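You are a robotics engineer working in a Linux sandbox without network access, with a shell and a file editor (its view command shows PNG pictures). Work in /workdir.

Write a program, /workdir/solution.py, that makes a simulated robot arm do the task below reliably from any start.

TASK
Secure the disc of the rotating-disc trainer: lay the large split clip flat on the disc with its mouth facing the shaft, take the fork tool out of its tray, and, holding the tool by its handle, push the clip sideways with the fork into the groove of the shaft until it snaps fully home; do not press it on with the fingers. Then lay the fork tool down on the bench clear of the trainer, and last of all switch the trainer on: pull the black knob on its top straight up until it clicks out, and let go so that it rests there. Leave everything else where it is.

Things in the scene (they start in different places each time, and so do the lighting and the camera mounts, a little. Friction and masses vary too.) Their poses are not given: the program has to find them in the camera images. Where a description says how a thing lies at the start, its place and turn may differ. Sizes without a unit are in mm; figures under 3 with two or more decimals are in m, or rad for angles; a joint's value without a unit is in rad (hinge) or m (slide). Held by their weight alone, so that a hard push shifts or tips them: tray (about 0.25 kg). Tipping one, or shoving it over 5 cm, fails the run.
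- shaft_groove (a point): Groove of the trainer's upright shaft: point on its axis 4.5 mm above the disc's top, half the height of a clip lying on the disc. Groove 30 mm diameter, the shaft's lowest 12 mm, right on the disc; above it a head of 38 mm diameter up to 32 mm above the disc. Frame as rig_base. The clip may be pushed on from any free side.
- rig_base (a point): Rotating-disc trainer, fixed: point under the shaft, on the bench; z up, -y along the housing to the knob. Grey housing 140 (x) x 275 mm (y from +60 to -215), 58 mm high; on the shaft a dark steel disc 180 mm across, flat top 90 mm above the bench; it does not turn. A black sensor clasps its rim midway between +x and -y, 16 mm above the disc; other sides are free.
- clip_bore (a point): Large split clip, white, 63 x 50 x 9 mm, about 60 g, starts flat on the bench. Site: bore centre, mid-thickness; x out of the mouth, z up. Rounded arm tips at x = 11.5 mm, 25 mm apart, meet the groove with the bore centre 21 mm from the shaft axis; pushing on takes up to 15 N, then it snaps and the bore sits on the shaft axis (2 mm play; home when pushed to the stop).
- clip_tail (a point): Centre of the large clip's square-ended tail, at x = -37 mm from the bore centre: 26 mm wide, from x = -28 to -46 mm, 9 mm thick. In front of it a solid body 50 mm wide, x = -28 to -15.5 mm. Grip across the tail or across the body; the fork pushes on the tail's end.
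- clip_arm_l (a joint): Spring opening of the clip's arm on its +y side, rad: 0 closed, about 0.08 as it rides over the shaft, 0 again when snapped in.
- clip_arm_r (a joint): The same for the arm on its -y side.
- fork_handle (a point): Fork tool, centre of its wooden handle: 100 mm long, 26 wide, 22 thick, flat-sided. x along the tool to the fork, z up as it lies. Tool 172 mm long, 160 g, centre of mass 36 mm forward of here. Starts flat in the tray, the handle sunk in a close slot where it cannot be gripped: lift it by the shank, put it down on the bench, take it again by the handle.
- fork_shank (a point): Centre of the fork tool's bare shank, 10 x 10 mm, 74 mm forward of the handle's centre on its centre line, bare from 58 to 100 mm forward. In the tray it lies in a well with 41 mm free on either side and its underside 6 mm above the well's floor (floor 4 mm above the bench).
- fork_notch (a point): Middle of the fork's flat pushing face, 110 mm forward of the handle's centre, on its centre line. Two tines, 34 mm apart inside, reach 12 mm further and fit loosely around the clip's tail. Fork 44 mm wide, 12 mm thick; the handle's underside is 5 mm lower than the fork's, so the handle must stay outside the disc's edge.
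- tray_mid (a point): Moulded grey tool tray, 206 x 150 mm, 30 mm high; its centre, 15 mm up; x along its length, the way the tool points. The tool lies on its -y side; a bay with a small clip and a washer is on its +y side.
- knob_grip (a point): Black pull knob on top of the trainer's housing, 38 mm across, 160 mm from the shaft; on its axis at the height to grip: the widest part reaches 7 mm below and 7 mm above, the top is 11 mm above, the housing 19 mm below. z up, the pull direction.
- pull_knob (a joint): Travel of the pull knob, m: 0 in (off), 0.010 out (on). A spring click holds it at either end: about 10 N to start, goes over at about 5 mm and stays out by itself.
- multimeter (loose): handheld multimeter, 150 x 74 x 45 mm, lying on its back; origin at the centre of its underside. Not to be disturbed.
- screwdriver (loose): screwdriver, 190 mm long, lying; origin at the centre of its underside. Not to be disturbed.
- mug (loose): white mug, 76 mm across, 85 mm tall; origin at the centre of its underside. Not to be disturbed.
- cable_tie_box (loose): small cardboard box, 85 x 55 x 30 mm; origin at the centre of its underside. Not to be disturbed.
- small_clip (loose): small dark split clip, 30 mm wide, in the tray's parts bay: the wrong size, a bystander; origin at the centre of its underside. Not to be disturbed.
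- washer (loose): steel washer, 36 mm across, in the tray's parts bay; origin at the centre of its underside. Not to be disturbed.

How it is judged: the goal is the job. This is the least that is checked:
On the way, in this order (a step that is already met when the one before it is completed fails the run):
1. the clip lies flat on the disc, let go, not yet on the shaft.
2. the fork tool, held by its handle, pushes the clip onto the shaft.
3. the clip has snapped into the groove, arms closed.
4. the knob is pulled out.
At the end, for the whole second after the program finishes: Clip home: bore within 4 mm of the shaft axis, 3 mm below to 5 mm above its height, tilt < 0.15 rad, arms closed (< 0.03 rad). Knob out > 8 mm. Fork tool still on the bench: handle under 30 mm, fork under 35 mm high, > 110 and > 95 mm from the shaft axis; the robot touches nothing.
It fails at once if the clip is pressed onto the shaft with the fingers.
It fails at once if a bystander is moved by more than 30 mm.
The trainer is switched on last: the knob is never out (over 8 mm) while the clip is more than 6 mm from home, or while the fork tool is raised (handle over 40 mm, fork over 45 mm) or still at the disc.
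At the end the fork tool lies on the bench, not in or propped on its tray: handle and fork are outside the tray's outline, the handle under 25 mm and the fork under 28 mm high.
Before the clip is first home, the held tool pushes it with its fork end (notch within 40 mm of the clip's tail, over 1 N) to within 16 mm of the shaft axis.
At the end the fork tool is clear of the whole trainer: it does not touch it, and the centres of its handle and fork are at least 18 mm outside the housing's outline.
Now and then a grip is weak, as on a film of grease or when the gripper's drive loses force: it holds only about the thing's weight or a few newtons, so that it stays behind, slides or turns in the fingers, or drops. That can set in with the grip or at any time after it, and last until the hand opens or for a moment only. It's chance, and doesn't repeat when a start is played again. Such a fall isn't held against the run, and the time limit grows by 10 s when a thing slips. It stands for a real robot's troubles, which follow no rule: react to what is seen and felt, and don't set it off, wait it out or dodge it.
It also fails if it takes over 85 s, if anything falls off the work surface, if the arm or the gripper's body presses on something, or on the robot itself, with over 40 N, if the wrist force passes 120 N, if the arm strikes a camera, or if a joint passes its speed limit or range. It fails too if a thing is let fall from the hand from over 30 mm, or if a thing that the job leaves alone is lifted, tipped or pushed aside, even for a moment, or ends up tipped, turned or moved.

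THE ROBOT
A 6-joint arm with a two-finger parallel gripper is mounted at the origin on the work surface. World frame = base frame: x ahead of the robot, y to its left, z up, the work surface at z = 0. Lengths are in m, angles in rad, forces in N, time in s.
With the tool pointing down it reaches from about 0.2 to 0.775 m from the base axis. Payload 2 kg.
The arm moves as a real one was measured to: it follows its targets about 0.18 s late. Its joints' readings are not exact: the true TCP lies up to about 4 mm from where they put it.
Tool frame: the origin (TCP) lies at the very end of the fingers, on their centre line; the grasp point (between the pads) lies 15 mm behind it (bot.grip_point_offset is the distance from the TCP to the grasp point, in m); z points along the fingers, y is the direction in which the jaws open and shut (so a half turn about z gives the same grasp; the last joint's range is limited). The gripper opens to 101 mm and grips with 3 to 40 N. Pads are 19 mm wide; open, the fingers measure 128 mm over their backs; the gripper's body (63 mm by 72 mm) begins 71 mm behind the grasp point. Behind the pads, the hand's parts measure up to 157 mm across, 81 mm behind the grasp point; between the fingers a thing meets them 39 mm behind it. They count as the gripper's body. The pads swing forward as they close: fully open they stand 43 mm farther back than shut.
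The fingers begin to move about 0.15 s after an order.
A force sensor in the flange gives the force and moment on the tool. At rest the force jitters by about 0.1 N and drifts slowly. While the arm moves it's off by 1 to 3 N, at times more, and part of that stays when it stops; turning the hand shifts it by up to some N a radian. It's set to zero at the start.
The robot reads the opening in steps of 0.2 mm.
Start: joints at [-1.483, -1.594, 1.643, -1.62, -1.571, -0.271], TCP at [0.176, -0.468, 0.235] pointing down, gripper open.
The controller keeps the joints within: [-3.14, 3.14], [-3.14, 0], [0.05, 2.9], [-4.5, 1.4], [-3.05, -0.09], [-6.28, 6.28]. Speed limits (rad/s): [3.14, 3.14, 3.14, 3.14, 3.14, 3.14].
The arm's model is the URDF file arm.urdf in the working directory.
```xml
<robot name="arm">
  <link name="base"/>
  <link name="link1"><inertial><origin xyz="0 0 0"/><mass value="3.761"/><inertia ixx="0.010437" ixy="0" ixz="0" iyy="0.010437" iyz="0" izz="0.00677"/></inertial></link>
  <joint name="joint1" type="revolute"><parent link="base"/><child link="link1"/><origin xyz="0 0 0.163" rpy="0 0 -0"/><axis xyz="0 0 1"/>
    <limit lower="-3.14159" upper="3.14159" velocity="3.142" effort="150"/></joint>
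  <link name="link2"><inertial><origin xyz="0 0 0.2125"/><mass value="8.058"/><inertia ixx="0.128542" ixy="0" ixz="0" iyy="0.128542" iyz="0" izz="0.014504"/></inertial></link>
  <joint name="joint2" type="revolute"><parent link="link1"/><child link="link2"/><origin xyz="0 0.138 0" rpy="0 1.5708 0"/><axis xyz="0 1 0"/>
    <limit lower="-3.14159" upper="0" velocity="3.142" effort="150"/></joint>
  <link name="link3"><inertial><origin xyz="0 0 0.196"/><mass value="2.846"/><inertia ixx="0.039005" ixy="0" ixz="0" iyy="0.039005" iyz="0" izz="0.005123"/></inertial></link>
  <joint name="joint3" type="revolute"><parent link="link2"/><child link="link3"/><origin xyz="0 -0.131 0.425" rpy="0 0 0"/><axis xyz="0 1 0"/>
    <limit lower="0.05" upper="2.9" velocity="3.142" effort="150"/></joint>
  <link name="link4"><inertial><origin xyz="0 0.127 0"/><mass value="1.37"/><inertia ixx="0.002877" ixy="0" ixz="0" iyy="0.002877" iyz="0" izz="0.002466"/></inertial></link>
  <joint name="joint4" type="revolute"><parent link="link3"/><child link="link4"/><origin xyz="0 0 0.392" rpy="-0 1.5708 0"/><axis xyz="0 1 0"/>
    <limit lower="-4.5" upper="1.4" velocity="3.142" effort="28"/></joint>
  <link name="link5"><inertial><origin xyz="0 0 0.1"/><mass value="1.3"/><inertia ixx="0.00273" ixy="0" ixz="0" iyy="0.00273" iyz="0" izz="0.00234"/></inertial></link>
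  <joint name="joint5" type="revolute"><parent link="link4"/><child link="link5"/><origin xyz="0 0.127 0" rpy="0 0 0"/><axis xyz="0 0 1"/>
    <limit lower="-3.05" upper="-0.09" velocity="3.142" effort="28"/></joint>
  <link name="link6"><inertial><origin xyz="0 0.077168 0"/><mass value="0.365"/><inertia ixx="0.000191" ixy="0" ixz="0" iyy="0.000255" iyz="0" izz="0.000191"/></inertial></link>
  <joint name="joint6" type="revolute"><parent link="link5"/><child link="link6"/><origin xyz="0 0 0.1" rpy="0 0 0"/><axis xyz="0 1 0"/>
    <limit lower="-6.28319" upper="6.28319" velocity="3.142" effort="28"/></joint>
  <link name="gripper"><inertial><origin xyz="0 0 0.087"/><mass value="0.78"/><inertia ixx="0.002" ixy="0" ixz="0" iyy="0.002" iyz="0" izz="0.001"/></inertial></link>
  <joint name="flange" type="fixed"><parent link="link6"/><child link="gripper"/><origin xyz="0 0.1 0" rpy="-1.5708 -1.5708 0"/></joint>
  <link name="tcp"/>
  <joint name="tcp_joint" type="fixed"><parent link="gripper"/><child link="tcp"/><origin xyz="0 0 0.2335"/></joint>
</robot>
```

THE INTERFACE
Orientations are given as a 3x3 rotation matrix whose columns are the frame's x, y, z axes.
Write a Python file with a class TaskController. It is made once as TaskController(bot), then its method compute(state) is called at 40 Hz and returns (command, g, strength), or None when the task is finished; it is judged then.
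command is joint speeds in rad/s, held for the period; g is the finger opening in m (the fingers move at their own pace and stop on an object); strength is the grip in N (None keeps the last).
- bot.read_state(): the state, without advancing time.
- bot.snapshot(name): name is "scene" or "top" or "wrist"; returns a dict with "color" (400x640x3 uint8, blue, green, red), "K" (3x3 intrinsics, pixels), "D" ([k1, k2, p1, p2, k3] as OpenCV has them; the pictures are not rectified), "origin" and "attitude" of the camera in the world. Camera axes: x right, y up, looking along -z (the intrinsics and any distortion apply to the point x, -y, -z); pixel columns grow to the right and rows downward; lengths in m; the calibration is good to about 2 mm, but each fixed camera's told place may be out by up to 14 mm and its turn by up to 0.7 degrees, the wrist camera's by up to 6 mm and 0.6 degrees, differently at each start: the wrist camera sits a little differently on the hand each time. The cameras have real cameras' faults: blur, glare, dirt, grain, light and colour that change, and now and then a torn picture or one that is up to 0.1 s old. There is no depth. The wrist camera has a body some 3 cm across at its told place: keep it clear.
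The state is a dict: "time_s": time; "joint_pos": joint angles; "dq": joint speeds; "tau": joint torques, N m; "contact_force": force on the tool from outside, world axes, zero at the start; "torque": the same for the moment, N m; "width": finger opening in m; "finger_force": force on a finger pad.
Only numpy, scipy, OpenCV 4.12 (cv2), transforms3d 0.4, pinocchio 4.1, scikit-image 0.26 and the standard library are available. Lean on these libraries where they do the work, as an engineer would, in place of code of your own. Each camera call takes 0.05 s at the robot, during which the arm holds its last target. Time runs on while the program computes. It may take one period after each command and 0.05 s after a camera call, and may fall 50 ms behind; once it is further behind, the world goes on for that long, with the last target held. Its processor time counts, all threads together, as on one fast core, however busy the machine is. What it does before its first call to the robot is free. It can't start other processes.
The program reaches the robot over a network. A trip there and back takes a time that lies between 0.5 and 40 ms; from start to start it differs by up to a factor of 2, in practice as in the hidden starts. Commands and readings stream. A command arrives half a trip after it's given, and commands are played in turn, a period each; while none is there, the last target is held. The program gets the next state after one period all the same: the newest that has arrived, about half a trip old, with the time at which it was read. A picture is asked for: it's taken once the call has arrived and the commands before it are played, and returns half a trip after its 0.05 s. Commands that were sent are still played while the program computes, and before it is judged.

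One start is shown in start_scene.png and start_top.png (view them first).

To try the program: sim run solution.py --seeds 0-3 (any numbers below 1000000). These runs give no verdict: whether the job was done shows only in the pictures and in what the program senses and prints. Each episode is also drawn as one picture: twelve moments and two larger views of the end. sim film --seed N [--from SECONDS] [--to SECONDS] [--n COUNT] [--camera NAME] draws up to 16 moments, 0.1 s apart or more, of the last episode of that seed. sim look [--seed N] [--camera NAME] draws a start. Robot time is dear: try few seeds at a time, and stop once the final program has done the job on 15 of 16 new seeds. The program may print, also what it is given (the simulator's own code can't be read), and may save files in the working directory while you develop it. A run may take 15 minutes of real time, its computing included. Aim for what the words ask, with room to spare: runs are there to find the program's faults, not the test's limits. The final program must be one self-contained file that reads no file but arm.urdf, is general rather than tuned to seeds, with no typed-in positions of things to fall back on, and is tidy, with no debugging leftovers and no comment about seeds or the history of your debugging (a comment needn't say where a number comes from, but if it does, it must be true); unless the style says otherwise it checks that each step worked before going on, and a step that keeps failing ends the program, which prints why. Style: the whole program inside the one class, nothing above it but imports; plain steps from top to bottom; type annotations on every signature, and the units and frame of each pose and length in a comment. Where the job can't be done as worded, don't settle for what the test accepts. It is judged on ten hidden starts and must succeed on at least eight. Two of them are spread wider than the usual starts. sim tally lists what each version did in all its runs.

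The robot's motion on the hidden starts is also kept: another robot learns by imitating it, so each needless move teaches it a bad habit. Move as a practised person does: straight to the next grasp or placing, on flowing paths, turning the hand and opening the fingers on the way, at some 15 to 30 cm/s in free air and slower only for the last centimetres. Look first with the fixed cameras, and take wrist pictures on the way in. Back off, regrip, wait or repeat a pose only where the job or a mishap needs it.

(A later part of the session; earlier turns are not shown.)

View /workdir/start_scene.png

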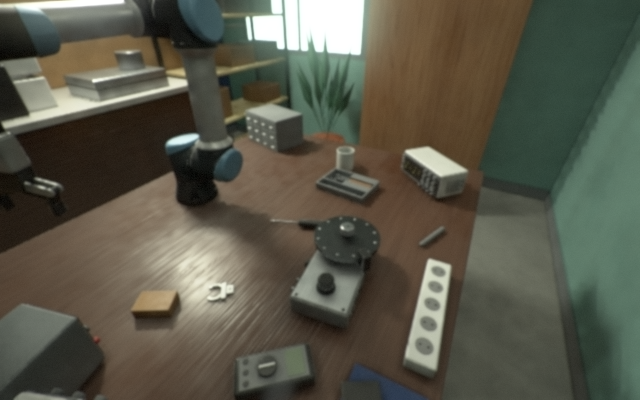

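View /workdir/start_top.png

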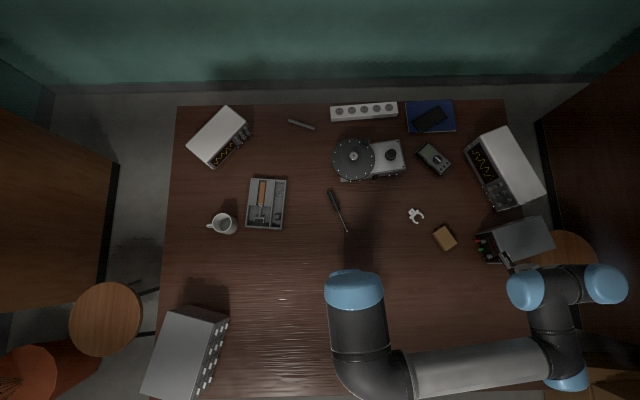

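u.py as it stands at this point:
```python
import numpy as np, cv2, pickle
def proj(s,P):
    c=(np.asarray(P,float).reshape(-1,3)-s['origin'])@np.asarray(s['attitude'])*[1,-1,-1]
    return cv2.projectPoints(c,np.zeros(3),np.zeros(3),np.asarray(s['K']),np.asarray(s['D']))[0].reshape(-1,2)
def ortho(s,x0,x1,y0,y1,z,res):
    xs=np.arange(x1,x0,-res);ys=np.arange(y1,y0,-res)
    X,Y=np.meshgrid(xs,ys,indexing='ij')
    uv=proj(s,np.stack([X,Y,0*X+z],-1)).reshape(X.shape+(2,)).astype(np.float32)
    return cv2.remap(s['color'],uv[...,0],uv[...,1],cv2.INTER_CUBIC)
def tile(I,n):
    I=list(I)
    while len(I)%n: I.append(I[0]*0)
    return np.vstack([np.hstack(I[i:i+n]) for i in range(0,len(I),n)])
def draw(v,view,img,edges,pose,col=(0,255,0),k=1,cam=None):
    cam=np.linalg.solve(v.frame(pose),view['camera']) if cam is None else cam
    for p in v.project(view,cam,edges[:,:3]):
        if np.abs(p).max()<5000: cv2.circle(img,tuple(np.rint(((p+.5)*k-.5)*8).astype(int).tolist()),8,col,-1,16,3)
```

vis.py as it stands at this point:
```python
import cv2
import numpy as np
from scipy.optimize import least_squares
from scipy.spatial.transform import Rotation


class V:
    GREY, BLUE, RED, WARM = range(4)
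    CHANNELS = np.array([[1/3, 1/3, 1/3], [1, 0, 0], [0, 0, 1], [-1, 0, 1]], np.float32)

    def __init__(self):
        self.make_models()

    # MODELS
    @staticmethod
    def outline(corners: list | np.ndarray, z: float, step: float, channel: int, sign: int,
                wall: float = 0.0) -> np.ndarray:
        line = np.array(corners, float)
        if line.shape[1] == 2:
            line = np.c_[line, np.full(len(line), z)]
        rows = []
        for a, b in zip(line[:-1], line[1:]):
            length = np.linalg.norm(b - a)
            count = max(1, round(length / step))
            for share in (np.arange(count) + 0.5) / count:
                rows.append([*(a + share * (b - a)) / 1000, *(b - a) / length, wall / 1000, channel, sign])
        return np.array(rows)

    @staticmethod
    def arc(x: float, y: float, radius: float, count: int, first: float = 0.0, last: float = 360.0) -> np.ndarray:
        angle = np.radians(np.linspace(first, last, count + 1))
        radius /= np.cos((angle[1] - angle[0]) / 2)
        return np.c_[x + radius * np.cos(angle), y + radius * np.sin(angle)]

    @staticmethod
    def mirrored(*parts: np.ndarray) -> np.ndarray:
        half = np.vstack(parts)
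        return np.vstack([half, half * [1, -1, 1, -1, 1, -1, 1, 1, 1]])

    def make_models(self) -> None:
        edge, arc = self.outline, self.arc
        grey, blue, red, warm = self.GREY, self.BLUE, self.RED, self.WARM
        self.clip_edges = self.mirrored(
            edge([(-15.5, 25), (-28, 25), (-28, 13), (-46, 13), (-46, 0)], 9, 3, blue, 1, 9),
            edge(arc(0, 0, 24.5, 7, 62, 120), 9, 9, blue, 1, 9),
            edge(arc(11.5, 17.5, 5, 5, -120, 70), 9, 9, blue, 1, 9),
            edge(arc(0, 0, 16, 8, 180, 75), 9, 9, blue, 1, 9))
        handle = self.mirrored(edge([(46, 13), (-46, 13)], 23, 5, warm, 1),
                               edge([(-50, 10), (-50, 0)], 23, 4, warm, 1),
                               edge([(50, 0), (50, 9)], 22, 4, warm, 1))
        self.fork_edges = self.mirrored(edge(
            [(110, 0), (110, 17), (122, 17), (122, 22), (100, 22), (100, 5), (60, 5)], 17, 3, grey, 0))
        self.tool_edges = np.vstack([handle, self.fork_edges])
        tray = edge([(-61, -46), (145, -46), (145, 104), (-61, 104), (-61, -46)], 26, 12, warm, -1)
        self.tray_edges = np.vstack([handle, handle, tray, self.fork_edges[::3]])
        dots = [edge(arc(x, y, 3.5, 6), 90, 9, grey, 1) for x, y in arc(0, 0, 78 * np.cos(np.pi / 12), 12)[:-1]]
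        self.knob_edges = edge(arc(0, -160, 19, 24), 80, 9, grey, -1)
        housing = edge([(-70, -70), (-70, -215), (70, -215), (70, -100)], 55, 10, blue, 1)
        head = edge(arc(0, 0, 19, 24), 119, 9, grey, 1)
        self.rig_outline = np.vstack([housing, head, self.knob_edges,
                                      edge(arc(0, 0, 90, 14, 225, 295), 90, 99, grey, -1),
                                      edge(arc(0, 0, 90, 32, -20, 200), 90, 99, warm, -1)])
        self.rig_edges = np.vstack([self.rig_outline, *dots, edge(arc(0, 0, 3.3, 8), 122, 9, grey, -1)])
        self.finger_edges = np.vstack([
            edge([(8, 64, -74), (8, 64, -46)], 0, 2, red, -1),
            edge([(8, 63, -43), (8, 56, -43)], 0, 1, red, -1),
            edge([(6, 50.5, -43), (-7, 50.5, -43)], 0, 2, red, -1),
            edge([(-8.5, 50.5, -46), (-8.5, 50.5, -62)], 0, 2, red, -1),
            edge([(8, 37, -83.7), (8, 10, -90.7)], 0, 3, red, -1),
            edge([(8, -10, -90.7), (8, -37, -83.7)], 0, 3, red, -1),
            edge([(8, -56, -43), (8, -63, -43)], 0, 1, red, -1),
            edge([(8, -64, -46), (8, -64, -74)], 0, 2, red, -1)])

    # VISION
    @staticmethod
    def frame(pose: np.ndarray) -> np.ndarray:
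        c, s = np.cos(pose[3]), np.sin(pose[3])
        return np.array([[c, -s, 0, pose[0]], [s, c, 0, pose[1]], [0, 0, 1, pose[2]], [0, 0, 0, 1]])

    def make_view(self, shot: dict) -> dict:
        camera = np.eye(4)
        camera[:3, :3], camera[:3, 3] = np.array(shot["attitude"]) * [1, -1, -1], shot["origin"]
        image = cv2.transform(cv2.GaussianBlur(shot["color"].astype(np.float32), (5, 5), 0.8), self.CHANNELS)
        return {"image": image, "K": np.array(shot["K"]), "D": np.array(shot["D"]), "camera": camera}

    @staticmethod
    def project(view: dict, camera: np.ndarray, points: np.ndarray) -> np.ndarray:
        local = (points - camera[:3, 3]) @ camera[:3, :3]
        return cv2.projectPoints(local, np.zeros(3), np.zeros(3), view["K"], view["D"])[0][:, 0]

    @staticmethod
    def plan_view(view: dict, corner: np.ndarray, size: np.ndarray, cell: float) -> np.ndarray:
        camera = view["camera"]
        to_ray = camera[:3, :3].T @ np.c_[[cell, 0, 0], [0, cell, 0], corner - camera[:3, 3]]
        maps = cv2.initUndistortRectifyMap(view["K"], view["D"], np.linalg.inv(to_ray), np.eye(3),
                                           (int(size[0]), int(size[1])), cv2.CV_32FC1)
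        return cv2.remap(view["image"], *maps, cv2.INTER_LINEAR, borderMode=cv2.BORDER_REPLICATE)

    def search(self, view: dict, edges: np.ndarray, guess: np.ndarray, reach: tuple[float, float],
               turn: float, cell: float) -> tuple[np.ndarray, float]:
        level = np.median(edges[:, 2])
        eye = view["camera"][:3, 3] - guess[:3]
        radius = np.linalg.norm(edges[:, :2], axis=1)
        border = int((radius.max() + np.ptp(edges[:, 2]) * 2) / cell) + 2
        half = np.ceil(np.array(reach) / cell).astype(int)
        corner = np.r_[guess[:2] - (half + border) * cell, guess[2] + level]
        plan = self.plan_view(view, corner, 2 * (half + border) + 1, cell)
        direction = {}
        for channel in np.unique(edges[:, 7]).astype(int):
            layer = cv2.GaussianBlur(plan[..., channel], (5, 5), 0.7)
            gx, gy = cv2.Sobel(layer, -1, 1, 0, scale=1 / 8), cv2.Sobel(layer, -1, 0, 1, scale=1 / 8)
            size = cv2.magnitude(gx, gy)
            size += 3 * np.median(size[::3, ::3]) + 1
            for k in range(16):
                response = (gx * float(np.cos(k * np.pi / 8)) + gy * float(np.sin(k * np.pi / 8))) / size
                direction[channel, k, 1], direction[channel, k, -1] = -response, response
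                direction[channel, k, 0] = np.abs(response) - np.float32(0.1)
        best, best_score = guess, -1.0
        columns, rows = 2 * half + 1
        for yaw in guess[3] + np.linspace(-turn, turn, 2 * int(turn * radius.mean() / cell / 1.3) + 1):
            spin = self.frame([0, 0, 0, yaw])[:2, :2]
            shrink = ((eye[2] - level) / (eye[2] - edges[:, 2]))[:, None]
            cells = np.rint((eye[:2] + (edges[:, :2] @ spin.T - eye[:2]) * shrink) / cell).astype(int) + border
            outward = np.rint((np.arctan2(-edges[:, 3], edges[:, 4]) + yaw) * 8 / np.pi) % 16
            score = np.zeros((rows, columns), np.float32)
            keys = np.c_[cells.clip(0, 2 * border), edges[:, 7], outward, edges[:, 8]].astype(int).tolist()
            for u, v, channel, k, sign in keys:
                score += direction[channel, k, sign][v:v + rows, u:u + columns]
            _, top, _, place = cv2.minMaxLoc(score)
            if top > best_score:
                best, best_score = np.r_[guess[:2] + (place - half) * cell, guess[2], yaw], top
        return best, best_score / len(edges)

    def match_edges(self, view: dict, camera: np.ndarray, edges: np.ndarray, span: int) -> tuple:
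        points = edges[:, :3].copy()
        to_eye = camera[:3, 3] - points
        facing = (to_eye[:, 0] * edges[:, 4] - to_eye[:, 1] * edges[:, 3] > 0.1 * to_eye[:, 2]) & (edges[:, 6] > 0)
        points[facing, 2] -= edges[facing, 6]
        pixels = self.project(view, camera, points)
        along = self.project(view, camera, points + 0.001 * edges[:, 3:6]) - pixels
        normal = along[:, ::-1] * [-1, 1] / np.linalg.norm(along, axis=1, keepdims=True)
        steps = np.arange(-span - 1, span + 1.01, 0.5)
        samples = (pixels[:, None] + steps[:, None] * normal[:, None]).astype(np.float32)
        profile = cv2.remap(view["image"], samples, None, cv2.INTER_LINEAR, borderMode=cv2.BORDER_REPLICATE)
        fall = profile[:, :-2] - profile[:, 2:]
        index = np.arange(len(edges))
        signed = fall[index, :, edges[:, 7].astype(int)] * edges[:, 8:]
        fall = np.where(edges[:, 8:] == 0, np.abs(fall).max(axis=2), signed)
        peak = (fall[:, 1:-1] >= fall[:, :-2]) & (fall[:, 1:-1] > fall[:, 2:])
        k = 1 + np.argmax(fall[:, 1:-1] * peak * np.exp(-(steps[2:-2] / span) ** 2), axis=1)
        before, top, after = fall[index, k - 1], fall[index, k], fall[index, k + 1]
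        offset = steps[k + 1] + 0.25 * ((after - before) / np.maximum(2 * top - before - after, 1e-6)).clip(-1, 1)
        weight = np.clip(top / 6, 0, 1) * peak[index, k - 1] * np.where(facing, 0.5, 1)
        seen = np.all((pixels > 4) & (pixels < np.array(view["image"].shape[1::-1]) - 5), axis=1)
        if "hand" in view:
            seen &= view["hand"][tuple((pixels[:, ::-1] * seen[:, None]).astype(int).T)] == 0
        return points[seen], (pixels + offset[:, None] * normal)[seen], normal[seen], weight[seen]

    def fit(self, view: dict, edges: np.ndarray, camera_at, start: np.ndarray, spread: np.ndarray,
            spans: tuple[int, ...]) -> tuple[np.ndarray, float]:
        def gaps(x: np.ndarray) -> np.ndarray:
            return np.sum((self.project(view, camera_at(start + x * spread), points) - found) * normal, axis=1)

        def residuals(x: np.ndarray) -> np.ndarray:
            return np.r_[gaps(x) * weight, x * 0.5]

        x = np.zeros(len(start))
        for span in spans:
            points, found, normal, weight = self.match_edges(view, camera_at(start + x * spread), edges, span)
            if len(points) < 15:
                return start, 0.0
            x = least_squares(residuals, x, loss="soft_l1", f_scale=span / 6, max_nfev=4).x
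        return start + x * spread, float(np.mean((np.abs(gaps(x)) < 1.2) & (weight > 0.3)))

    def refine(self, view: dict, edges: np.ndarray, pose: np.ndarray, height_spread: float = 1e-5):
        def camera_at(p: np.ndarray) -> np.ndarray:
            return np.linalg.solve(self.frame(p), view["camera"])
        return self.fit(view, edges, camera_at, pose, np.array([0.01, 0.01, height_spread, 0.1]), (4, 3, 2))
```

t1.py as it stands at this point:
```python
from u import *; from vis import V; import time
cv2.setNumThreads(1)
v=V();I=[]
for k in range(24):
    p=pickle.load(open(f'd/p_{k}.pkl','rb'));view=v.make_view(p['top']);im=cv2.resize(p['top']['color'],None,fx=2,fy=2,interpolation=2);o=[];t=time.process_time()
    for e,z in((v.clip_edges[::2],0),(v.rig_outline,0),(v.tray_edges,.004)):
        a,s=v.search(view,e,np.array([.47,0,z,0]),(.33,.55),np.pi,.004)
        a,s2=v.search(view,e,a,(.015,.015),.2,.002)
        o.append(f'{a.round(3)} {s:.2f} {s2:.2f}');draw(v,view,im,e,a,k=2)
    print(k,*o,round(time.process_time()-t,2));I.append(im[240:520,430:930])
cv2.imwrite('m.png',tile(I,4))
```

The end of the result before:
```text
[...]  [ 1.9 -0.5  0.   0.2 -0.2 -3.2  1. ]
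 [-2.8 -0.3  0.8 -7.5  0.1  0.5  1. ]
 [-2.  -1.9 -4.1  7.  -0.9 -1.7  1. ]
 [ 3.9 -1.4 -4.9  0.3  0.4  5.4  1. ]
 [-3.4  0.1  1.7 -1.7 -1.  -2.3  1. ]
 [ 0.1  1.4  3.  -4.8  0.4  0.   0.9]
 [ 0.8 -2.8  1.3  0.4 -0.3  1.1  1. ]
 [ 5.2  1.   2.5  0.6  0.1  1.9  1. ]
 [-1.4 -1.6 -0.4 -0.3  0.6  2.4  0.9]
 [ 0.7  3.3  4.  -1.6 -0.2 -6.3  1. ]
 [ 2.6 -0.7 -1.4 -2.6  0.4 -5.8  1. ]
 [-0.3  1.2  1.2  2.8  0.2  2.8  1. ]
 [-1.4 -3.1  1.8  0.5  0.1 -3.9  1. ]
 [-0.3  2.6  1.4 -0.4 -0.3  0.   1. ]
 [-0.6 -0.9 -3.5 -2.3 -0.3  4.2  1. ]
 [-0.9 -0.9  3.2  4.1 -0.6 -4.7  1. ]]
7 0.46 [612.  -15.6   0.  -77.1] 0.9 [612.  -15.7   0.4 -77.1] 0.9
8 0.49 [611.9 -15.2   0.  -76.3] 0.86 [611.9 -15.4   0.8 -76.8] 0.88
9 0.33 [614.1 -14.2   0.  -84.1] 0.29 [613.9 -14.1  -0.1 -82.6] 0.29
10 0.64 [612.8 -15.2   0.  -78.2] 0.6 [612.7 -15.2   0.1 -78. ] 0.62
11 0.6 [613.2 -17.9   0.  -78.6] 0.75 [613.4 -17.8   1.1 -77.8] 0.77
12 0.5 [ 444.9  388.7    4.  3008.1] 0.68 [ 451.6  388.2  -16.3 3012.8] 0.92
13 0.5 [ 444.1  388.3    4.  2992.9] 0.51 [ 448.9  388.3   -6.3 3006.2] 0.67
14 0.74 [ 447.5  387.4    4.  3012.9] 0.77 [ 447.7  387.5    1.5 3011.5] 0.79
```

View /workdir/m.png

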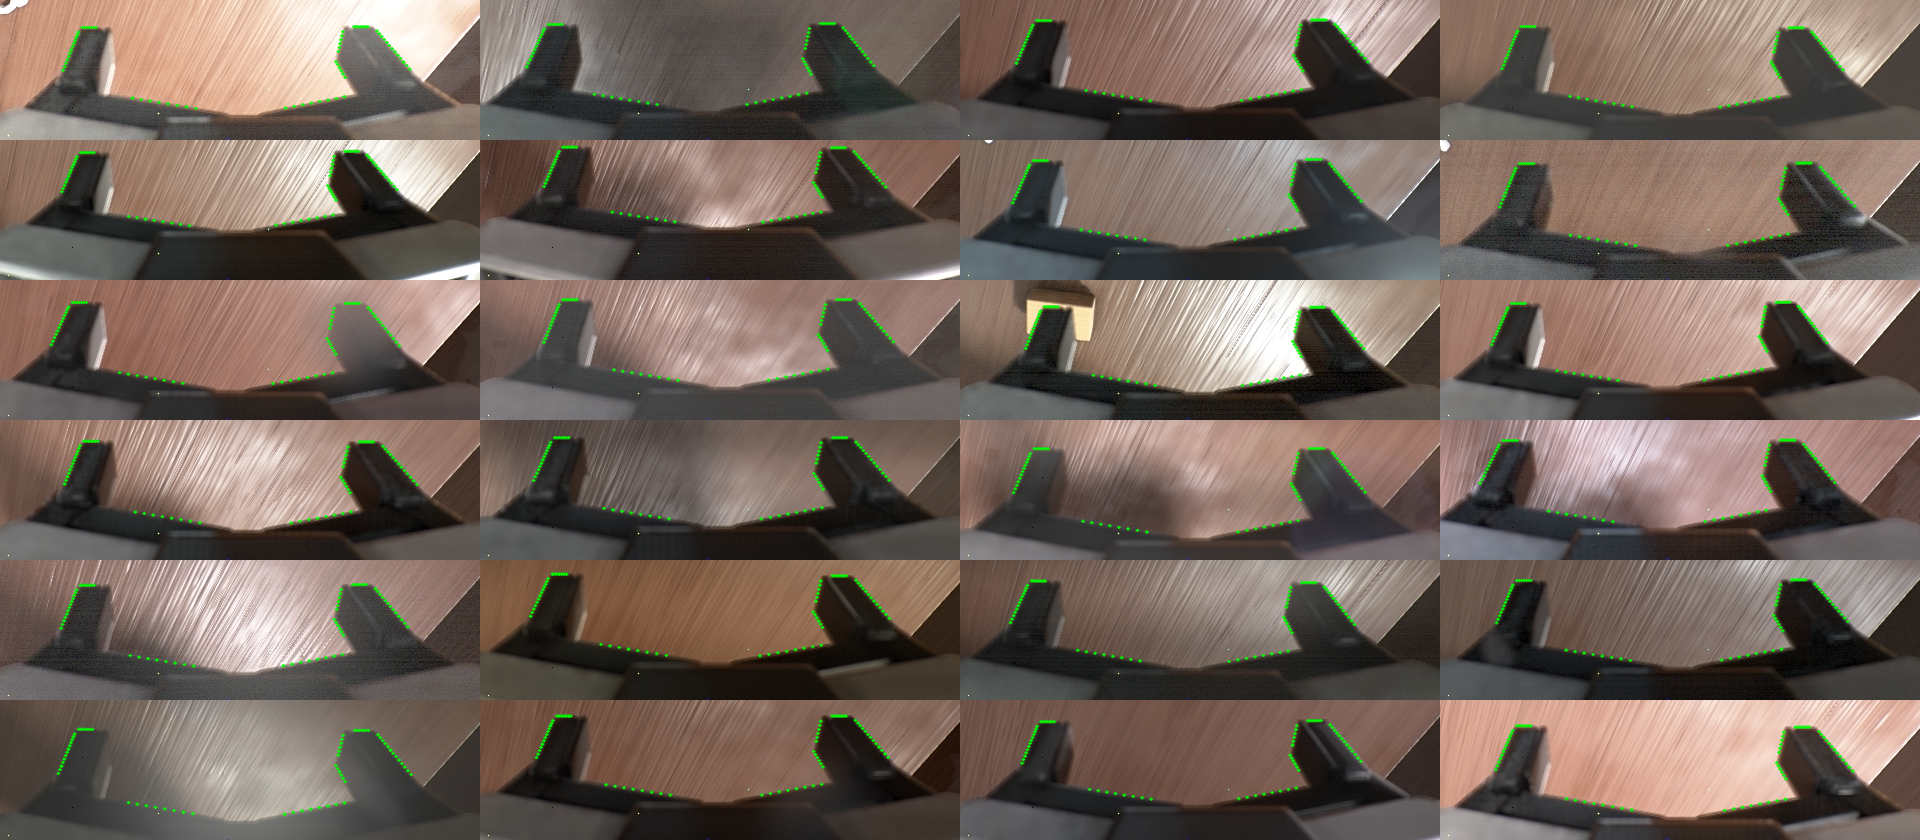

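```bash
cd /workdir; cat > solution.py <<'E'
from collections.abc import Callable, Generator
from typing import Any

import cv2
import numpy as np
import pinocchio as pin
from scipy.optimize import least_squares


class TaskController:
    """Lays the clip on the disc, pushes it home with the fork tool, lays the tool down, pulls the knob.

    Lengths are in m, angles in rad, forces in N and times in s, unless a comment says otherwise.
    A pose is (x, y, z, yaw) in the world frame, unless a comment says otherwise. The hand always points
    down: its pose is the TCP's, and its yaw is that of the tool's x axis, the side of the wrist camera.
    A thing's pose is that of the point on its underside below the clip's bore, the tool's handle centre
    or the trainer's shaft. Whatever takes time is a generator that yields one command per period.
    """

    Steps = Generator[tuple[np.ndarray, float, float], None, Any]

    PERIOD = 0.025  # s
    LAG = 0.22  # s from giving a target to reading that the arm is there
    TRIES = 4

    DISC_TOP = 0.090  # m above the bench
    HOUSING_TOP = 0.058  # m above the bench
    TRAY_FLOOR = 0.004  # m above the bench
    CLEAR = 0.140  # m above the bench: clears everything in the work area
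    CLIP_WIDTH, SHANK_WIDTH, HANDLE_WIDTH, KNOB_WIDTH = 0.050, 0.010, 0.026, 0.038  # m, where gripped
    CLIP_GRIP = -0.022  # m along the clip's x: its solid body
    CLIP_TAIL = -0.046  # m along the clip's x: the end of its tail
    CLIP_START = 0.035  # m from the shaft axis to the bore as the clip is laid down
    SHANK_GRIP = 0.071  # m along the tool's x
    HANDLE_GRIP = 0.026  # m along the tool's x: near the centre of mass
    NOTCH = 0.110  # m along the tool's x
    KNOB = -0.160  # m along the trainer's y

    GREY, BLUE, RED, WARM = range(4)  # picture channels, mixed from blue, green and red as follows
    CHANNELS = np.array([[1 / 3, 1 / 3, 1 / 3], [1, 0, 0], [0, 0, 1], [-1, 0, 1]], np.float32)

    def __init__(self, bot: Any) -> None:
        cv2.setNumThreads(1)
        self.bot = bot
        self.model = pin.buildModelFromUrdf("arm.urdf")
        self.data = self.model.createData()
        self.tcp = self.model.getFrameId("tcp")
        self.make_edge_models()
        self.state: dict = {}
        self.joints = np.zeros(6)  # rad: the joint targets sent so far
        self.goal = np.zeros(4)  # hand pose once all strokes have ended
        self.strokes: list[list] = []  # [s gone, s in all, change of the hand pose] of each stroke under way
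        self.opening, self.strength = 0.101, 20.0  # m, N
        self.holding = 0.0  # m: width of the thing in the hand, 0 if there is none
        self.mount = np.eye(4)  # true wrist camera frame in the told one
        self.clip, self.tool, self.rig = np.zeros(4), np.zeros(4), np.zeros(4)  # poses
        self.tray = np.zeros(4)  # pose of the tool in its slot
        self.spot = np.zeros(4)  # pose of the tool on the free place on the bench
        self.held = np.zeros(4)  # pose of the held thing in the level frame at the TCP
        self.steps = self.job()

    def compute(self, state: dict) -> tuple[np.ndarray, float, float] | None:
        self.state = state
        try:
            return next(self.steps, None)
        except RuntimeError as reason:
            print(f"Stopped at {self.state['time_s']:.1f} s: {reason}")
            return None

    # ------------------------------------------------------------------ the job

    def job(self) -> Steps:
        self.joints = np.array(self.state["joint_pos"])
        self.goal = self.hand()
        self.calibrate_wrist_camera()
        self.survey()
        yield from self.attempt("lay the clip on the disc", self.lay_clip)
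        yield from self.attempt("take the tool out of its tray", self.take_tool_out)
        yield from self.attempt("push the clip home", self.push_clip)
        yield from self.attempt("pull the knob", self.pull_knob)
        print(f"Done at {self.state['time_s']:.1f} s.")

    def attempt(self, name: str, step: Callable[[], Steps]) -> Steps:
        """Runs a step, which returns None or what went wrong, until it has worked."""
        for _ in range(self.TRIES):
            trouble = yield from step()
            if trouble is None:
                return
            print(f"{self.state['time_s']:.1f} s, {name}: {trouble}")
        raise RuntimeError(f"could not {name} in {self.TRIES} tries")

    def survey(self) -> None:
        """Finds the things, and a free place for the tool, with the top camera."""
        shots = [self.bot.snapshot("top") for _ in range(3)]
        view = self.make_view({**shots[0], "color": np.median([shot["color"] for shot in shots], axis=0)})
        poses = []
        for name, edges, height in (("clip", self.clip_edges[::2], 0.0), ("trainer", self.rig_outline, 0.0),
                                    ("tray", self.tray_edges, self.TRAY_FLOOR)):
            pose, _ = self.search(view, edges, np.array([0.47, 0, height, 0]), (0.33, 0.58), np.pi, 0.004)
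            pose, score = self.search(view, edges, pose, (0.015, 0.015), 0.2, 0.002)
            if score < 0.35:
                raise RuntimeError(f"the {name} is not to be seen")
            poses.append(pose)
        self.clip, self.rig, self.tray = poses
        self.tool = self.tray.copy()
        self.spot = self.free_spot(view)

    def lay_clip(self) -> Steps:
        self.opening = 0.066
        yield from self.travel(self.ahead(self.clip, self.CLIP_GRIP, 0.06), self.CLEAR)
        clip = yield from self.sight(self.clip_edges, self.clip, 0.04, 0.35)
        if clip is None:
            return "the clip is not where it was"
        self.clip = clip
        if not (yield from self.take(self.clip, self.CLIP_GRIP, 0.003, self.CLIP_WIDTH, 20.0)):
            return "the clip was missed"

        start = self.ahead(self.push_line(), -self.CLIP_START)
        yield from self.travel(self.ahead(start, self.CLIP_GRIP, 0.04), self.CLEAR)
        view = self.wrist_view()
        rig = yield from self.sight(self.rig_edges, self.rig, 0.035, 0.1, view)
        self.spot[:2] += rig[:2] - self.rig[:2]
        self.tool[:2] += rig[:2] - self.rig[:2]
        self.rig = rig
        self.in_hand(view, self.clip_edges)
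        start = self.ahead(self.push_line(), -self.CLIP_START)
        yield from self.set_down(start, 0.066)
        self.stroke(self.goal + [0, 0, 0.06, 0])
        yield from self.follow(self.time_left() - 0.05)
        self.clip = yield from self.sight(self.clip_edges, start, 0.02, 0.3)
        return None

    def take_tool_out(self) -> Steps:
        self.opening = 0.066
        yield from self.travel(self.ahead(self.tool, self.SHANK_GRIP, 0.07), self.CLEAR)
        tool = yield from self.sight(self.tool_edges, self.tool, 0.04, 0.15)
        if tool is None:
            return "the tool is not where it was"
        self.tool = tool
        self.opening = 0.030
        if not (yield from self.take(self.tool, self.SHANK_GRIP, 0.0055, self.SHANK_WIDTH, 40.0)):
            return "the shank was missed"
        self.stroke(self.goal + [0, 0, 0.042, 0])
        yield from self.follow(self.time_left() + 0.05)
        self.in_hand(self.wrist_view(), self.fork_edges)
        yield from self.travel(self.hand_for(self.spot) + [0, 0, 0.02, 0], self.goal[2])
        yield from self.set_down(self.spot, 0.046)
        self.tool = self.spot.copy()
        return None

    def push_clip(self) -> Steps:
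        tool = yield from self.sight(self.tool_edges, self.tool, 0.02, 0.15)
        self.tool = tool
        if not (yield from self.take(self.tool, self.HANDLE_GRIP, 0.005, self.HANDLE_WIDTH, 40.0)):
            return "the handle was missed"
        self.in_hand(self.wrist_view(), self.fork_edges)
        home = self.hand_for(self.ahead(self.push_line(), self.CLIP_TAIL - self.NOTCH, -0.005 + 0.0025))
        start = self.ahead(home, -self.CLIP_START - 0.015)
        yield from self.travel(start + [0, 0, 0.025, 0], self.CLEAR - 0.01)
        self.in_hand(self.wrist_view(), self.fork_edges)
        self.stroke(start, 0.06)
        yield from self.follow(self.time_left() + 0.1)
        self.wrist_view()
        self.stroke(self.ahead(home, -0.004), 0.03)
        yield from self.follow(self.time_left() - 0.1)
        yield from self.creep(self.ahead(np.r_[0, 0, 0, home[3]], 1.0)[:3], 0.008, 20.0)
        print("home", self.relative(home, self.hand()) * 1000)
        self.sight_once(self.wrist_view(), self.clip_edges, self.push_line(), 0.03, 0.2)
        self.stroke(self.ahead(self.goal, -0.02))
        yield from self.follow(0.15)
        yield from self.travel(self.hand_for(self.spot) + [0, 0, 0.02, 0], self.CLEAR - 0.01)
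        yield from self.set_down(self.spot, 0.046)
        return None

    def pull_knob(self) -> Steps:
        knob = np.r_[(self.frame(self.rig) @ [0, self.KNOB, 0.066, 1])[:3], self.rig[3] - np.pi / 2]
        self.stroke(self.goal + [0, 0, 0.04, 0])
        yield from self.follow(0.2)
        self.opening = 0.060
        yield from self.travel(knob + [0, 0, 0.05, 0], self.CLEAR)
        self.sight_once(self.wrist_view(), self.rig_edges, self.rig, 0.01, 0.03)
        if not (yield from self.take(knob, 0.0, 0.0, self.KNOB_WIDTH, 25.0)):
            return "the knob was missed"
        z = self.goal[2]
        self.stroke(self.goal + [0, 0, 0.008, 0], 0.02)
        yield from self.follow(self.time_left() - 0.1)
        yield from self.creep(np.array([0, 0, 1.0]), 0.005, 15.0)
        print("knob", self.hand()[2] - z)
        yield from self.let_go(0.06)
        self.stroke(self.goal + [0, 0, 0.04, 0])
        yield from self.follow(self.time_left() + self.LAG)
        self.wrist_view()
        return None

    # ------------------------------------------------------------------ handling

    def push_line(self) -> np.ndarray:
        """Pose of the clip when it is home: pushed on from the side opposite the knob."""
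        return self.rig + [0, 0, self.DISC_TOP, -np.pi / 2]

    def hand_for(self, pose: np.ndarray) -> np.ndarray:
        """Hand pose that puts the held thing at a pose."""
        return self.ahead(pose, -self.held[0], -self.held[2])

    def take(self, pose: np.ndarray, along: float, above: float, width: float, strength: float) -> Steps:
        """Grips a thing `along` its x axis, with the pads' ends `above` its underside (all in m)."""
        grip = self.ahead(pose, along, above - self.pads_back(width))
        across = self.stroke(np.r_[grip[:2], self.goal[2], grip[3]])
        self.stroke(grip, 0.1, across + 0.25 if self.goal[2] - grip[2] > 0.01 else 0.0)
        yield from self.follow(self.time_left())
        self.opening, self.strength = max(width - 0.012, 0.0), strength
        for _ in range(round(1.2 / self.PERIOD)):
            yield from self.tick()
            if self.state["finger_force"] > 0.7 * strength:
                break
        yield from self.follow(0.05)
        self.held = np.array([-along, 0, pose[2] - self.goal[2], 0])
        print("take", self.state["width"], self.state["finger_force"], self.state["contact_force"].round(1))
        return abs(self.state["width"] - width) < 0.004

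    def set_down(self, pose: np.ndarray, opening: float) -> Steps:
        """Lowers the held thing to a pose until it is felt to rest, and opens the fingers (m)."""
        hand = self.hand_for(pose)
        across = self.stroke(np.r_[hand[:2], self.goal[2], hand[3]])
        self.stroke(hand + [0, 0, 0.003, 0], 0.08, across + 0.2)
        yield from self.follow(self.time_left() - 0.05)
        yield from self.creep(np.array([0, 0, -1.0]), 0.008, 3.0)
        print("down", (self.hand() - hand)[2] * 1000)
        yield from self.let_go(opening)

    def let_go(self, opening: float) -> Steps:
        """Opens the fingers to a width (m) and waits until they are off the thing."""
        self.opening, self.holding = opening, 0.0
        free = min(self.state["width"] + 0.004, opening - 0.002)
        for _ in range(round(1.0 / self.PERIOD)):
            yield from self.tick()
            if self.state["width"] > free:
                return
        raise RuntimeError("the fingers do not open")

    @staticmethod
    def pads_back(width: float) -> float:
        """How far (m) the pads' ends stand behind the TCP at an opening (m); they swing on 55 mm links."""
        shut = 0.058  # sine of the links' angle when the fingers are shut
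        return 0.055 * (np.sqrt(1 - shut ** 2) - np.sqrt(1 - (shut + width / 0.110) ** 2))

    # ------------------------------------------------------------------ motion

    @staticmethod
    def frame(pose: np.ndarray) -> np.ndarray:
        """4x4 transform of a pose."""
        c, s = np.cos(pose[3]), np.sin(pose[3])
        return np.array([[c, -s, 0, pose[0]], [s, c, 0, pose[1]], [0, 0, 1, pose[2]], [0, 0, 0, 1]])

    @staticmethod
    def ahead(pose: np.ndarray, along: float, up: float = 0.0) -> np.ndarray:
        """A pose shifted along its own x axis and upward (m)."""
        return pose + [along * np.cos(pose[3]), along * np.sin(pose[3]), up, 0]

    @staticmethod
    def wrap(angle: float | np.ndarray) -> float | np.ndarray:
        return (angle + np.pi) % (2 * np.pi) - np.pi

    def relative(self, base: np.ndarray, pose: np.ndarray) -> np.ndarray:
        """A pose in the frame of another."""
        return np.r_[(pose[:3] - base[:3]) @ self.frame(base)[:3, :3], self.wrap(pose[3] - base[3])]

    def hand(self) -> np.ndarray:
        """Hand pose by the joints' readings."""
        pin.framesForwardKinematics(self.model, self.data, np.array(self.state["joint_pos"]))
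        tcp = self.data.oMf[self.tcp]
        yaw = np.arctan2(tcp.rotation[1, 0], tcp.rotation[0, 0])
        return np.r_[tcp.translation, self.goal[3] + self.wrap(yaw - self.goal[3])]

    def target(self) -> np.ndarray:
        """Hand pose to be sent now: the goal, less what the strokes have yet to cover."""
        return self.goal - sum(change * (1 + np.cos(np.pi * max(gone, 0) / duration)) / 2
                               for gone, duration, change in self.strokes)

    def tick(self) -> Steps:
        """Advances the strokes by one period and sends the joint speeds that follow them."""
        self.strokes = [[gone + self.PERIOD, duration, change] for gone, duration, change in self.strokes
                        if gone + self.PERIOD < duration]
        target = self.target()
        attitude = self.frame(target)[:3, :3] * [1, -1, -1]
        joints = self.joints.copy()
        for _ in range(2):
            jacobian = pin.computeFrameJacobian(self.model, self.data, joints, self.tcp, pin.LOCAL_WORLD_ALIGNED)
            pin.framesForwardKinematics(self.model, self.data, joints)
            tcp = self.data.oMf[self.tcp]
            error = np.r_[target[:3] - tcp.translation, pin.log3(attitude @ tcp.rotation.T)]
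            joints += np.linalg.solve(jacobian, error)
        joints = joints.clip(self.model.lowerPositionLimit + 0.05, self.model.upperPositionLimit - 0.05)
        speeds = (joints - self.joints) / self.PERIOD
        speeds /= max(1.0, np.abs(speeds).max() / 2.6)
        self.joints += speeds * self.PERIOD
        yield speeds, self.opening, self.strength

    def plan(self, pose: np.ndarray, speed: float) -> tuple[np.ndarray, float]:
        """Change of the hand pose from the goal to a pose, and the time (s) it takes at a mean speed (m/s)."""
        change = pose - self.goal
        change[3] = self.wrap(change[3])
        swing = np.arctan2(pose[1], pose[0]) - np.arctan2(self.goal[1], self.goal[0])
        last_joint = self.joints[5] - (self.goal[3] - self.target()[3]) + swing - change[3]
        if abs(last_joint) > 5.8:
            change[3] += np.sign(last_joint) * 2 * np.pi
        distance, turn = np.linalg.norm(change[:3]), abs(swing - change[3])
        return change, max(distance / speed, 2 * np.sqrt(distance), turn / 1.45, 0.7 * np.sqrt(turn), 0.1)

    def stroke(self, pose: np.ndarray, speed: float = 0.2, least: float = 0.0, delay: float = 0.0) -> float:
        """Adds a smooth stroke to a hand pose, on top of those under way. Returns its duration (s)."""
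        change, duration = self.plan(pose, speed)
        duration = max(duration, least)
        self.strokes.append([-delay, duration, change])
        self.goal = self.goal + change
        return duration

    def time_left(self) -> float:
        return max([duration - gone for gone, duration, _ in self.strokes], default=0.0)

    def follow(self, duration: float) -> Steps:
        for _ in range(round(duration / self.PERIOD)):
            yield from self.tick()

    def travel(self, pose: np.ndarray, height: float) -> Steps:
        """Arcs to a hand pose, crossing at no less than a height (m)."""
        delay = 0.0
        if self.goal[2] < height:
            delay = 0.55 * self.stroke(np.r_[self.goal[:2], height, self.goal[3]])
        level = max(height, pose[2])
        across = self.stroke(np.r_[pose[:2], level, pose[3]], delay=delay)
        down = self.plan(pose, 0.2)[1]
        self.stroke(pose, delay=delay + max(across - 0.75 * down, 0.6 * across))
        yield from self.follow(self.time_left() + 0.1)

    def creep(self, direction: np.ndarray, distance: float, force: float) -> Steps:
        """Feels its way along a world direction for up to a distance (m), until a force (N) opposes it."""
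        rest = self.state["contact_force"] @ direction if force < 5 else 0.0
        step = 0.007 * self.PERIOD
        for _ in range(round(distance / step)):
            self.goal[:3] += direction * step
            yield from self.tick()
            if rest - self.state["contact_force"] @ direction > force:
                self.strokes = []
                self.goal[:3] += direction * ((self.hand() - self.goal)[:3] @ direction - 0.0002)
                return True
        return False

    # ------------------------------------------------------------------ seeing

    def calibrate_wrist_camera(self) -> None:
        """Finds how the wrist camera really sits on the hand, from the outline of the open fingers."""
        def camera_at(error: np.ndarray) -> np.ndarray:
            return told @ pin.exp6(error).homogeneous

        errors = []
        for _ in range(6):
            view = self.make_view(self.bot.snapshot("wrist"))
            told = np.linalg.solve(self.frame(self.hand()) * [1, -1, -1, 1], view["camera"])
            error, quality = self.fit(view, self.finger_edges, camera_at, np.zeros(6),
                                      np.repeat([0.002, 0.0015], 3), (20, 14, 8, 4, 3, 2))
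            if quality > 0.6:
                errors.append(error)
            if len(errors) == 2:
                self.mount = pin.exp6(np.mean(errors, axis=0)).homogeneous
                return
        raise RuntimeError("the wrist camera does not show the fingers")

    def wrist_view(self) -> dict:
        """A wrist picture, with the camera's frame put right and the hand masked out."""
        view = self.make_view(self.bot.snapshot("wrist"))
        self.state = self.bot.read_state()
        if "told_mount" not in self.__dict__:
            pass
        view["camera"] = view["camera"] @ self.mount
        view["on_hand"] = self.camera_on_hand @ self.mount
        half, tip = self.state["width"] / 2, -self.pads_back(self.state["width"])
        # Outline of one finger and its links in the level frame at the TCP, in m.
        finger = np.array([[0.01, half + 0.015, 0], [0.01, half - 0.001, 0], [-0.01, half - 0.001, 0],
                           [-0.01, half - 0.001, 0.022], [0.01, 0, 0.08], [0.01, 0, 0.1],
                           [0.01, half + 0.035, 0.1], [0.01, half + 0.035, 0.045], [0.01, half + 0.015, 0.03]])
        finger[:, 2] -= tip + 0.001
        view["hand"] = np.zeros(view["image"].shape[:2], np.uint8)
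        for side in (1, -1):
            pixels = self.project(view, view["on_hand"], finger * [1, side, 1])
            cv2.fillPoly(view["hand"], [pixels.astype(np.int32)], 1)
        return view

    def sight_once(self, view: dict, edges: np.ndarray, guess: np.ndarray, reach: float,
                   turn: float) -> tuple[np.ndarray, float]:
        pose, _ = self.search(view, edges[::2], guess, (reach, reach), turn, 0.002)
        return self.refine(view, edges, pose)

    def sight(self, edges: np.ndarray, guess: np.ndarray, reach: float, turn: float,
              view: dict | None = None) -> Steps:
        for _ in range(3):
            pose, quality = self.sight_once(view or self.wrist_view(), edges, guess, reach, turn)
            if quality > 0.4:
                return pose
            view = None
            yield from self.follow(0.1)
        return None

    def in_hand(self, view: dict, edges: np.ndarray) -> tuple[np.ndarray, float]:
        return self.sight_once({**view, "camera": view["on_hand"]}, edges, self.held, 0.01, 0.05)

    def free_spot(self, view: dict) -> np.ndarray:
        """Tool pose on bare bench, with room for the hand, and with short, clear ways to it."""
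        cell, corner = 0.005, np.array([-0.1, -0.9, 0.01])  # m; world
        plan = self.plan_view(view, corner, np.array([200, 360]), cell)[..., :3]
        shade = np.log(cv2.GaussianBlur(plan, (0, 0), 1.0).clip(0) + 20)
        slope = np.hypot(cv2.Sobel(shade, -1, 1, 0), cv2.Sobel(shade, -1, 0, 1)).max(axis=2) / 8
        clutter = np.clip(slope / max(3.5 * np.median(slope[60:160, 90:270]), 0.045) - 1, 0, 1)

        def box(pose: np.ndarray, back: float, front: float, right: float, left: float) -> np.ndarray:
            """Grid cells at the corners of a box (m) in a pose's frame."""
            corners = np.array([[back, right], [front, right], [front, left], [back, left]])
            return ((corners @ self.frame(pose)[:2, :2].T + pose[:2] - corner[:2]) / cell).astype(np.int32)

        def inside(layer: np.ndarray, cells: np.ndarray) -> float:
            mask = cv2.fillConvexPoly(np.zeros(layer.shape, np.uint8), cv2.convexHull(cells), 1)
            return cv2.mean(layer, mask)[0] * cv2.countNonZero(mask)

        cv2.fillConvexPoly(clutter, box(self.rig, -0.09, 0.09, -0.22, 0.095), 1)
        in_the_way = cv2.fillConvexPoly(clutter.copy(), box(self.tray, -0.08, 0.165, -0.065, 0.125), 0)
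        cv2.fillConvexPoly(clutter, box(self.tray, -0.061, 0.145, -0.046, 0.104), 1)
        push = self.ahead(self.push_line(), -0.17)
        x, y, turn = np.mgrid[0.1:0.7:0.015, -0.6:0.6:0.015, -0.8:0.81:0.4].reshape(3, -1)
        spots = np.c_[x, y, np.zeros_like(x), self.tray[3] + turn]
        radius = np.hypot(x + 0.05 * np.cos(spots[:, 3]), y + 0.05 * np.sin(spots[:, 3]))
        ways = (np.hypot(x - self.tray[0], y - self.tray[1]) + 2 * np.hypot(x - push[0], y - push[1])
                + 0.05 * np.abs(turn) + 0.1 * np.abs(self.wrap(spots[:, 3] - push[3])))
        ways[(radius < 0.28) | (radius > 0.68)] = np.inf
        best, best_cost = spots[0], np.inf
        in_tray = box(self.tray, -0.06, 0.13, -0.04, 0.04)
        for index in np.argsort(ways):
            if ways[index] >= best_cost:
                break
            cost = ways[index] + 0.05 * inside(clutter, box(spots[index], -0.075, 0.147, -0.06, 0.06))
            if cost < best_cost:
                cost += 0.02 * inside(in_the_way, np.r_[in_tray, box(spots[index], -0.06, 0.13, -0.04, 0.04)])
            if cost < best_cost:
                best, best_cost = spots[index], cost
        return best

E
python - <<'E'
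s=open('/workdir/solution.py').read()
v=open('/workdir/vis.py').read()
s=s.replace('''        if "told_mount" not in self.__dict__:
            pass
''','').replace('''                self.mount = pin.exp6(np.mean(errors, axis=0)).homogeneous
''','''                self.mount = pin.exp6(np.mean(errors, axis=0)).homogeneous
                self.camera_on_hand = np.diag([1, -1, -1, 1]) @ told
''')
a=v[v.index('    def make_view'):]; b=v[v.index('    # MODELS'):v.index('    # VISION')]
b=b[:b.index('        self.finger_edges')]+'''        self.finger_edges = np.vstack([
            edge([(8, 64.1, -72), (8, 64.1, -46)], 0, 2, red, -1),
            edge([(8, 62, -43.6), (8, 56, -43.6)], 0, 1, red, -1),
            edge([(6, 51.3, -43), (-7, 51.3, -43)], 0, 2, red, -1),
            edge([(8, 37, -83.9), (8, 13, -89)], 0, 3, red, -1),
            edge([(8, -13, -89), (8, -37, -83.9)], 0, 3, red, -1),
            edge([(8, -56, -43.6), (8, -62, -43.6)], 0, 1, red, -1),
            edge([(8, -64.3, -46), (8, -63.8, -72)], 0, 2, red, -1)])
'''
b=b.replace("(46, 13), (-46, 13)","(45, 12.5), (-45, 12.5)")
open('/workdir/solution.py','w').write(s+a+'\n'+b)
E
cat > devtail.py <<'E'

import pickle
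Base = TaskController
class TaskController(Base):
    def __init__(s, bot):
        super().__init__(bot); s.log=[]; s.fits=[]; s.shots=[]; s.name=None; np.set_printoptions(suppress=True,precision=1,linewidth=150)
    def make_view(s, shot):
        v=super().make_view(shot); v['id']=len(s.shots); s.shots.append(dict(shot,color=shot['color'].astype(np.uint8),t=s.state['time_s'],st=s.state))
        if s.name is None and shot['origin'][2]>1: s.name='%04d'%(abs(shot['origin'][0]*1e6)%10000); print('LOG',s.name)
        return v
    def refine(s, view, edges, pose, *a):
        p,q=super().refine(view,edges,pose,*a)
        nm=[k for k,v in s.__dict__.items() if v is edges]; hand=view['camera'] is view.get('on_hand')
        s.fits.append((view['id'],nm,hand,view['camera'],view.get('hand'),edges,p,q,s.held.copy()))
        if VERB: print(f" {s.state['time_s']:.1f} #{view['id']} {nm} {'hand' if hand else ''} q={q:.2f}",p*1000, s.held*1000 if hand else '')
        return p,q
    def compute(s, st):
        try: out=super().compute(st)
        except Exception:
            import traceback; print(traceback.format_exc()); out=None
        s.log.append((st,s.target().copy(),s.hand(),s.opening))
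        if out is None or 84<st['time_s']<84.03: pickle.dump(dict(log=s.log,fits=s.fits,shots=s.shots,mount=s.mount,spot=s.spot,rig=s.rig),open(f'd/r_{s.name}.pkl','wb'))
        return out
E
cat > dev.sh <<'E'
#!/bin/bash
cd /workdir; (cat solution.py; echo; echo "VERB=${V:-1}"; cat devtail.py; [ -n "$2" ] && cat $2) > dev.py; sim run dev.py --seeds $1
E
chmod +x dev.sh
cat > t4.py <<'E'
from u import *; from solution import TaskController as T; import time
v=T(None);I=[]
class B:
    def snapshot(s,n): return p[n]
v.bot=B()
for k in range(24):
    p=pickle.load(open(f'd/p_{k}.pkl','rb'));v.state=p['st'];t=time.process_time();v.calibrate_wrist_camera();v.survey();print(k,v.spot.round(2),round(time.process_time()-t,2))
    im=cv2.resize(p['top']['color'],None,fx=2,fy=2,interpolation=2);view=v.make_view(p['top'])
    draw(v,view,im,v.tool_edges,v.spot,k=2);I.append(im[220:560,380:860])
cv2.imwrite('m.png',tile(I,4))
E
python t4.py
```

View /workdir/m.png

```text
Traceback (most recent call last):
  File "/workdir/t4.py", line 2, in <module>
    v=T(None);I=[]
  File "/workdir/solution.py", line 48, in __init__
    self.make_edge_models()
    ^^^^^^^^^^^^^^^^^^^^^
AttributeError: 'TaskController' object has no attribute 'make_edge_models'. Did you mean: 'make_models'?
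```

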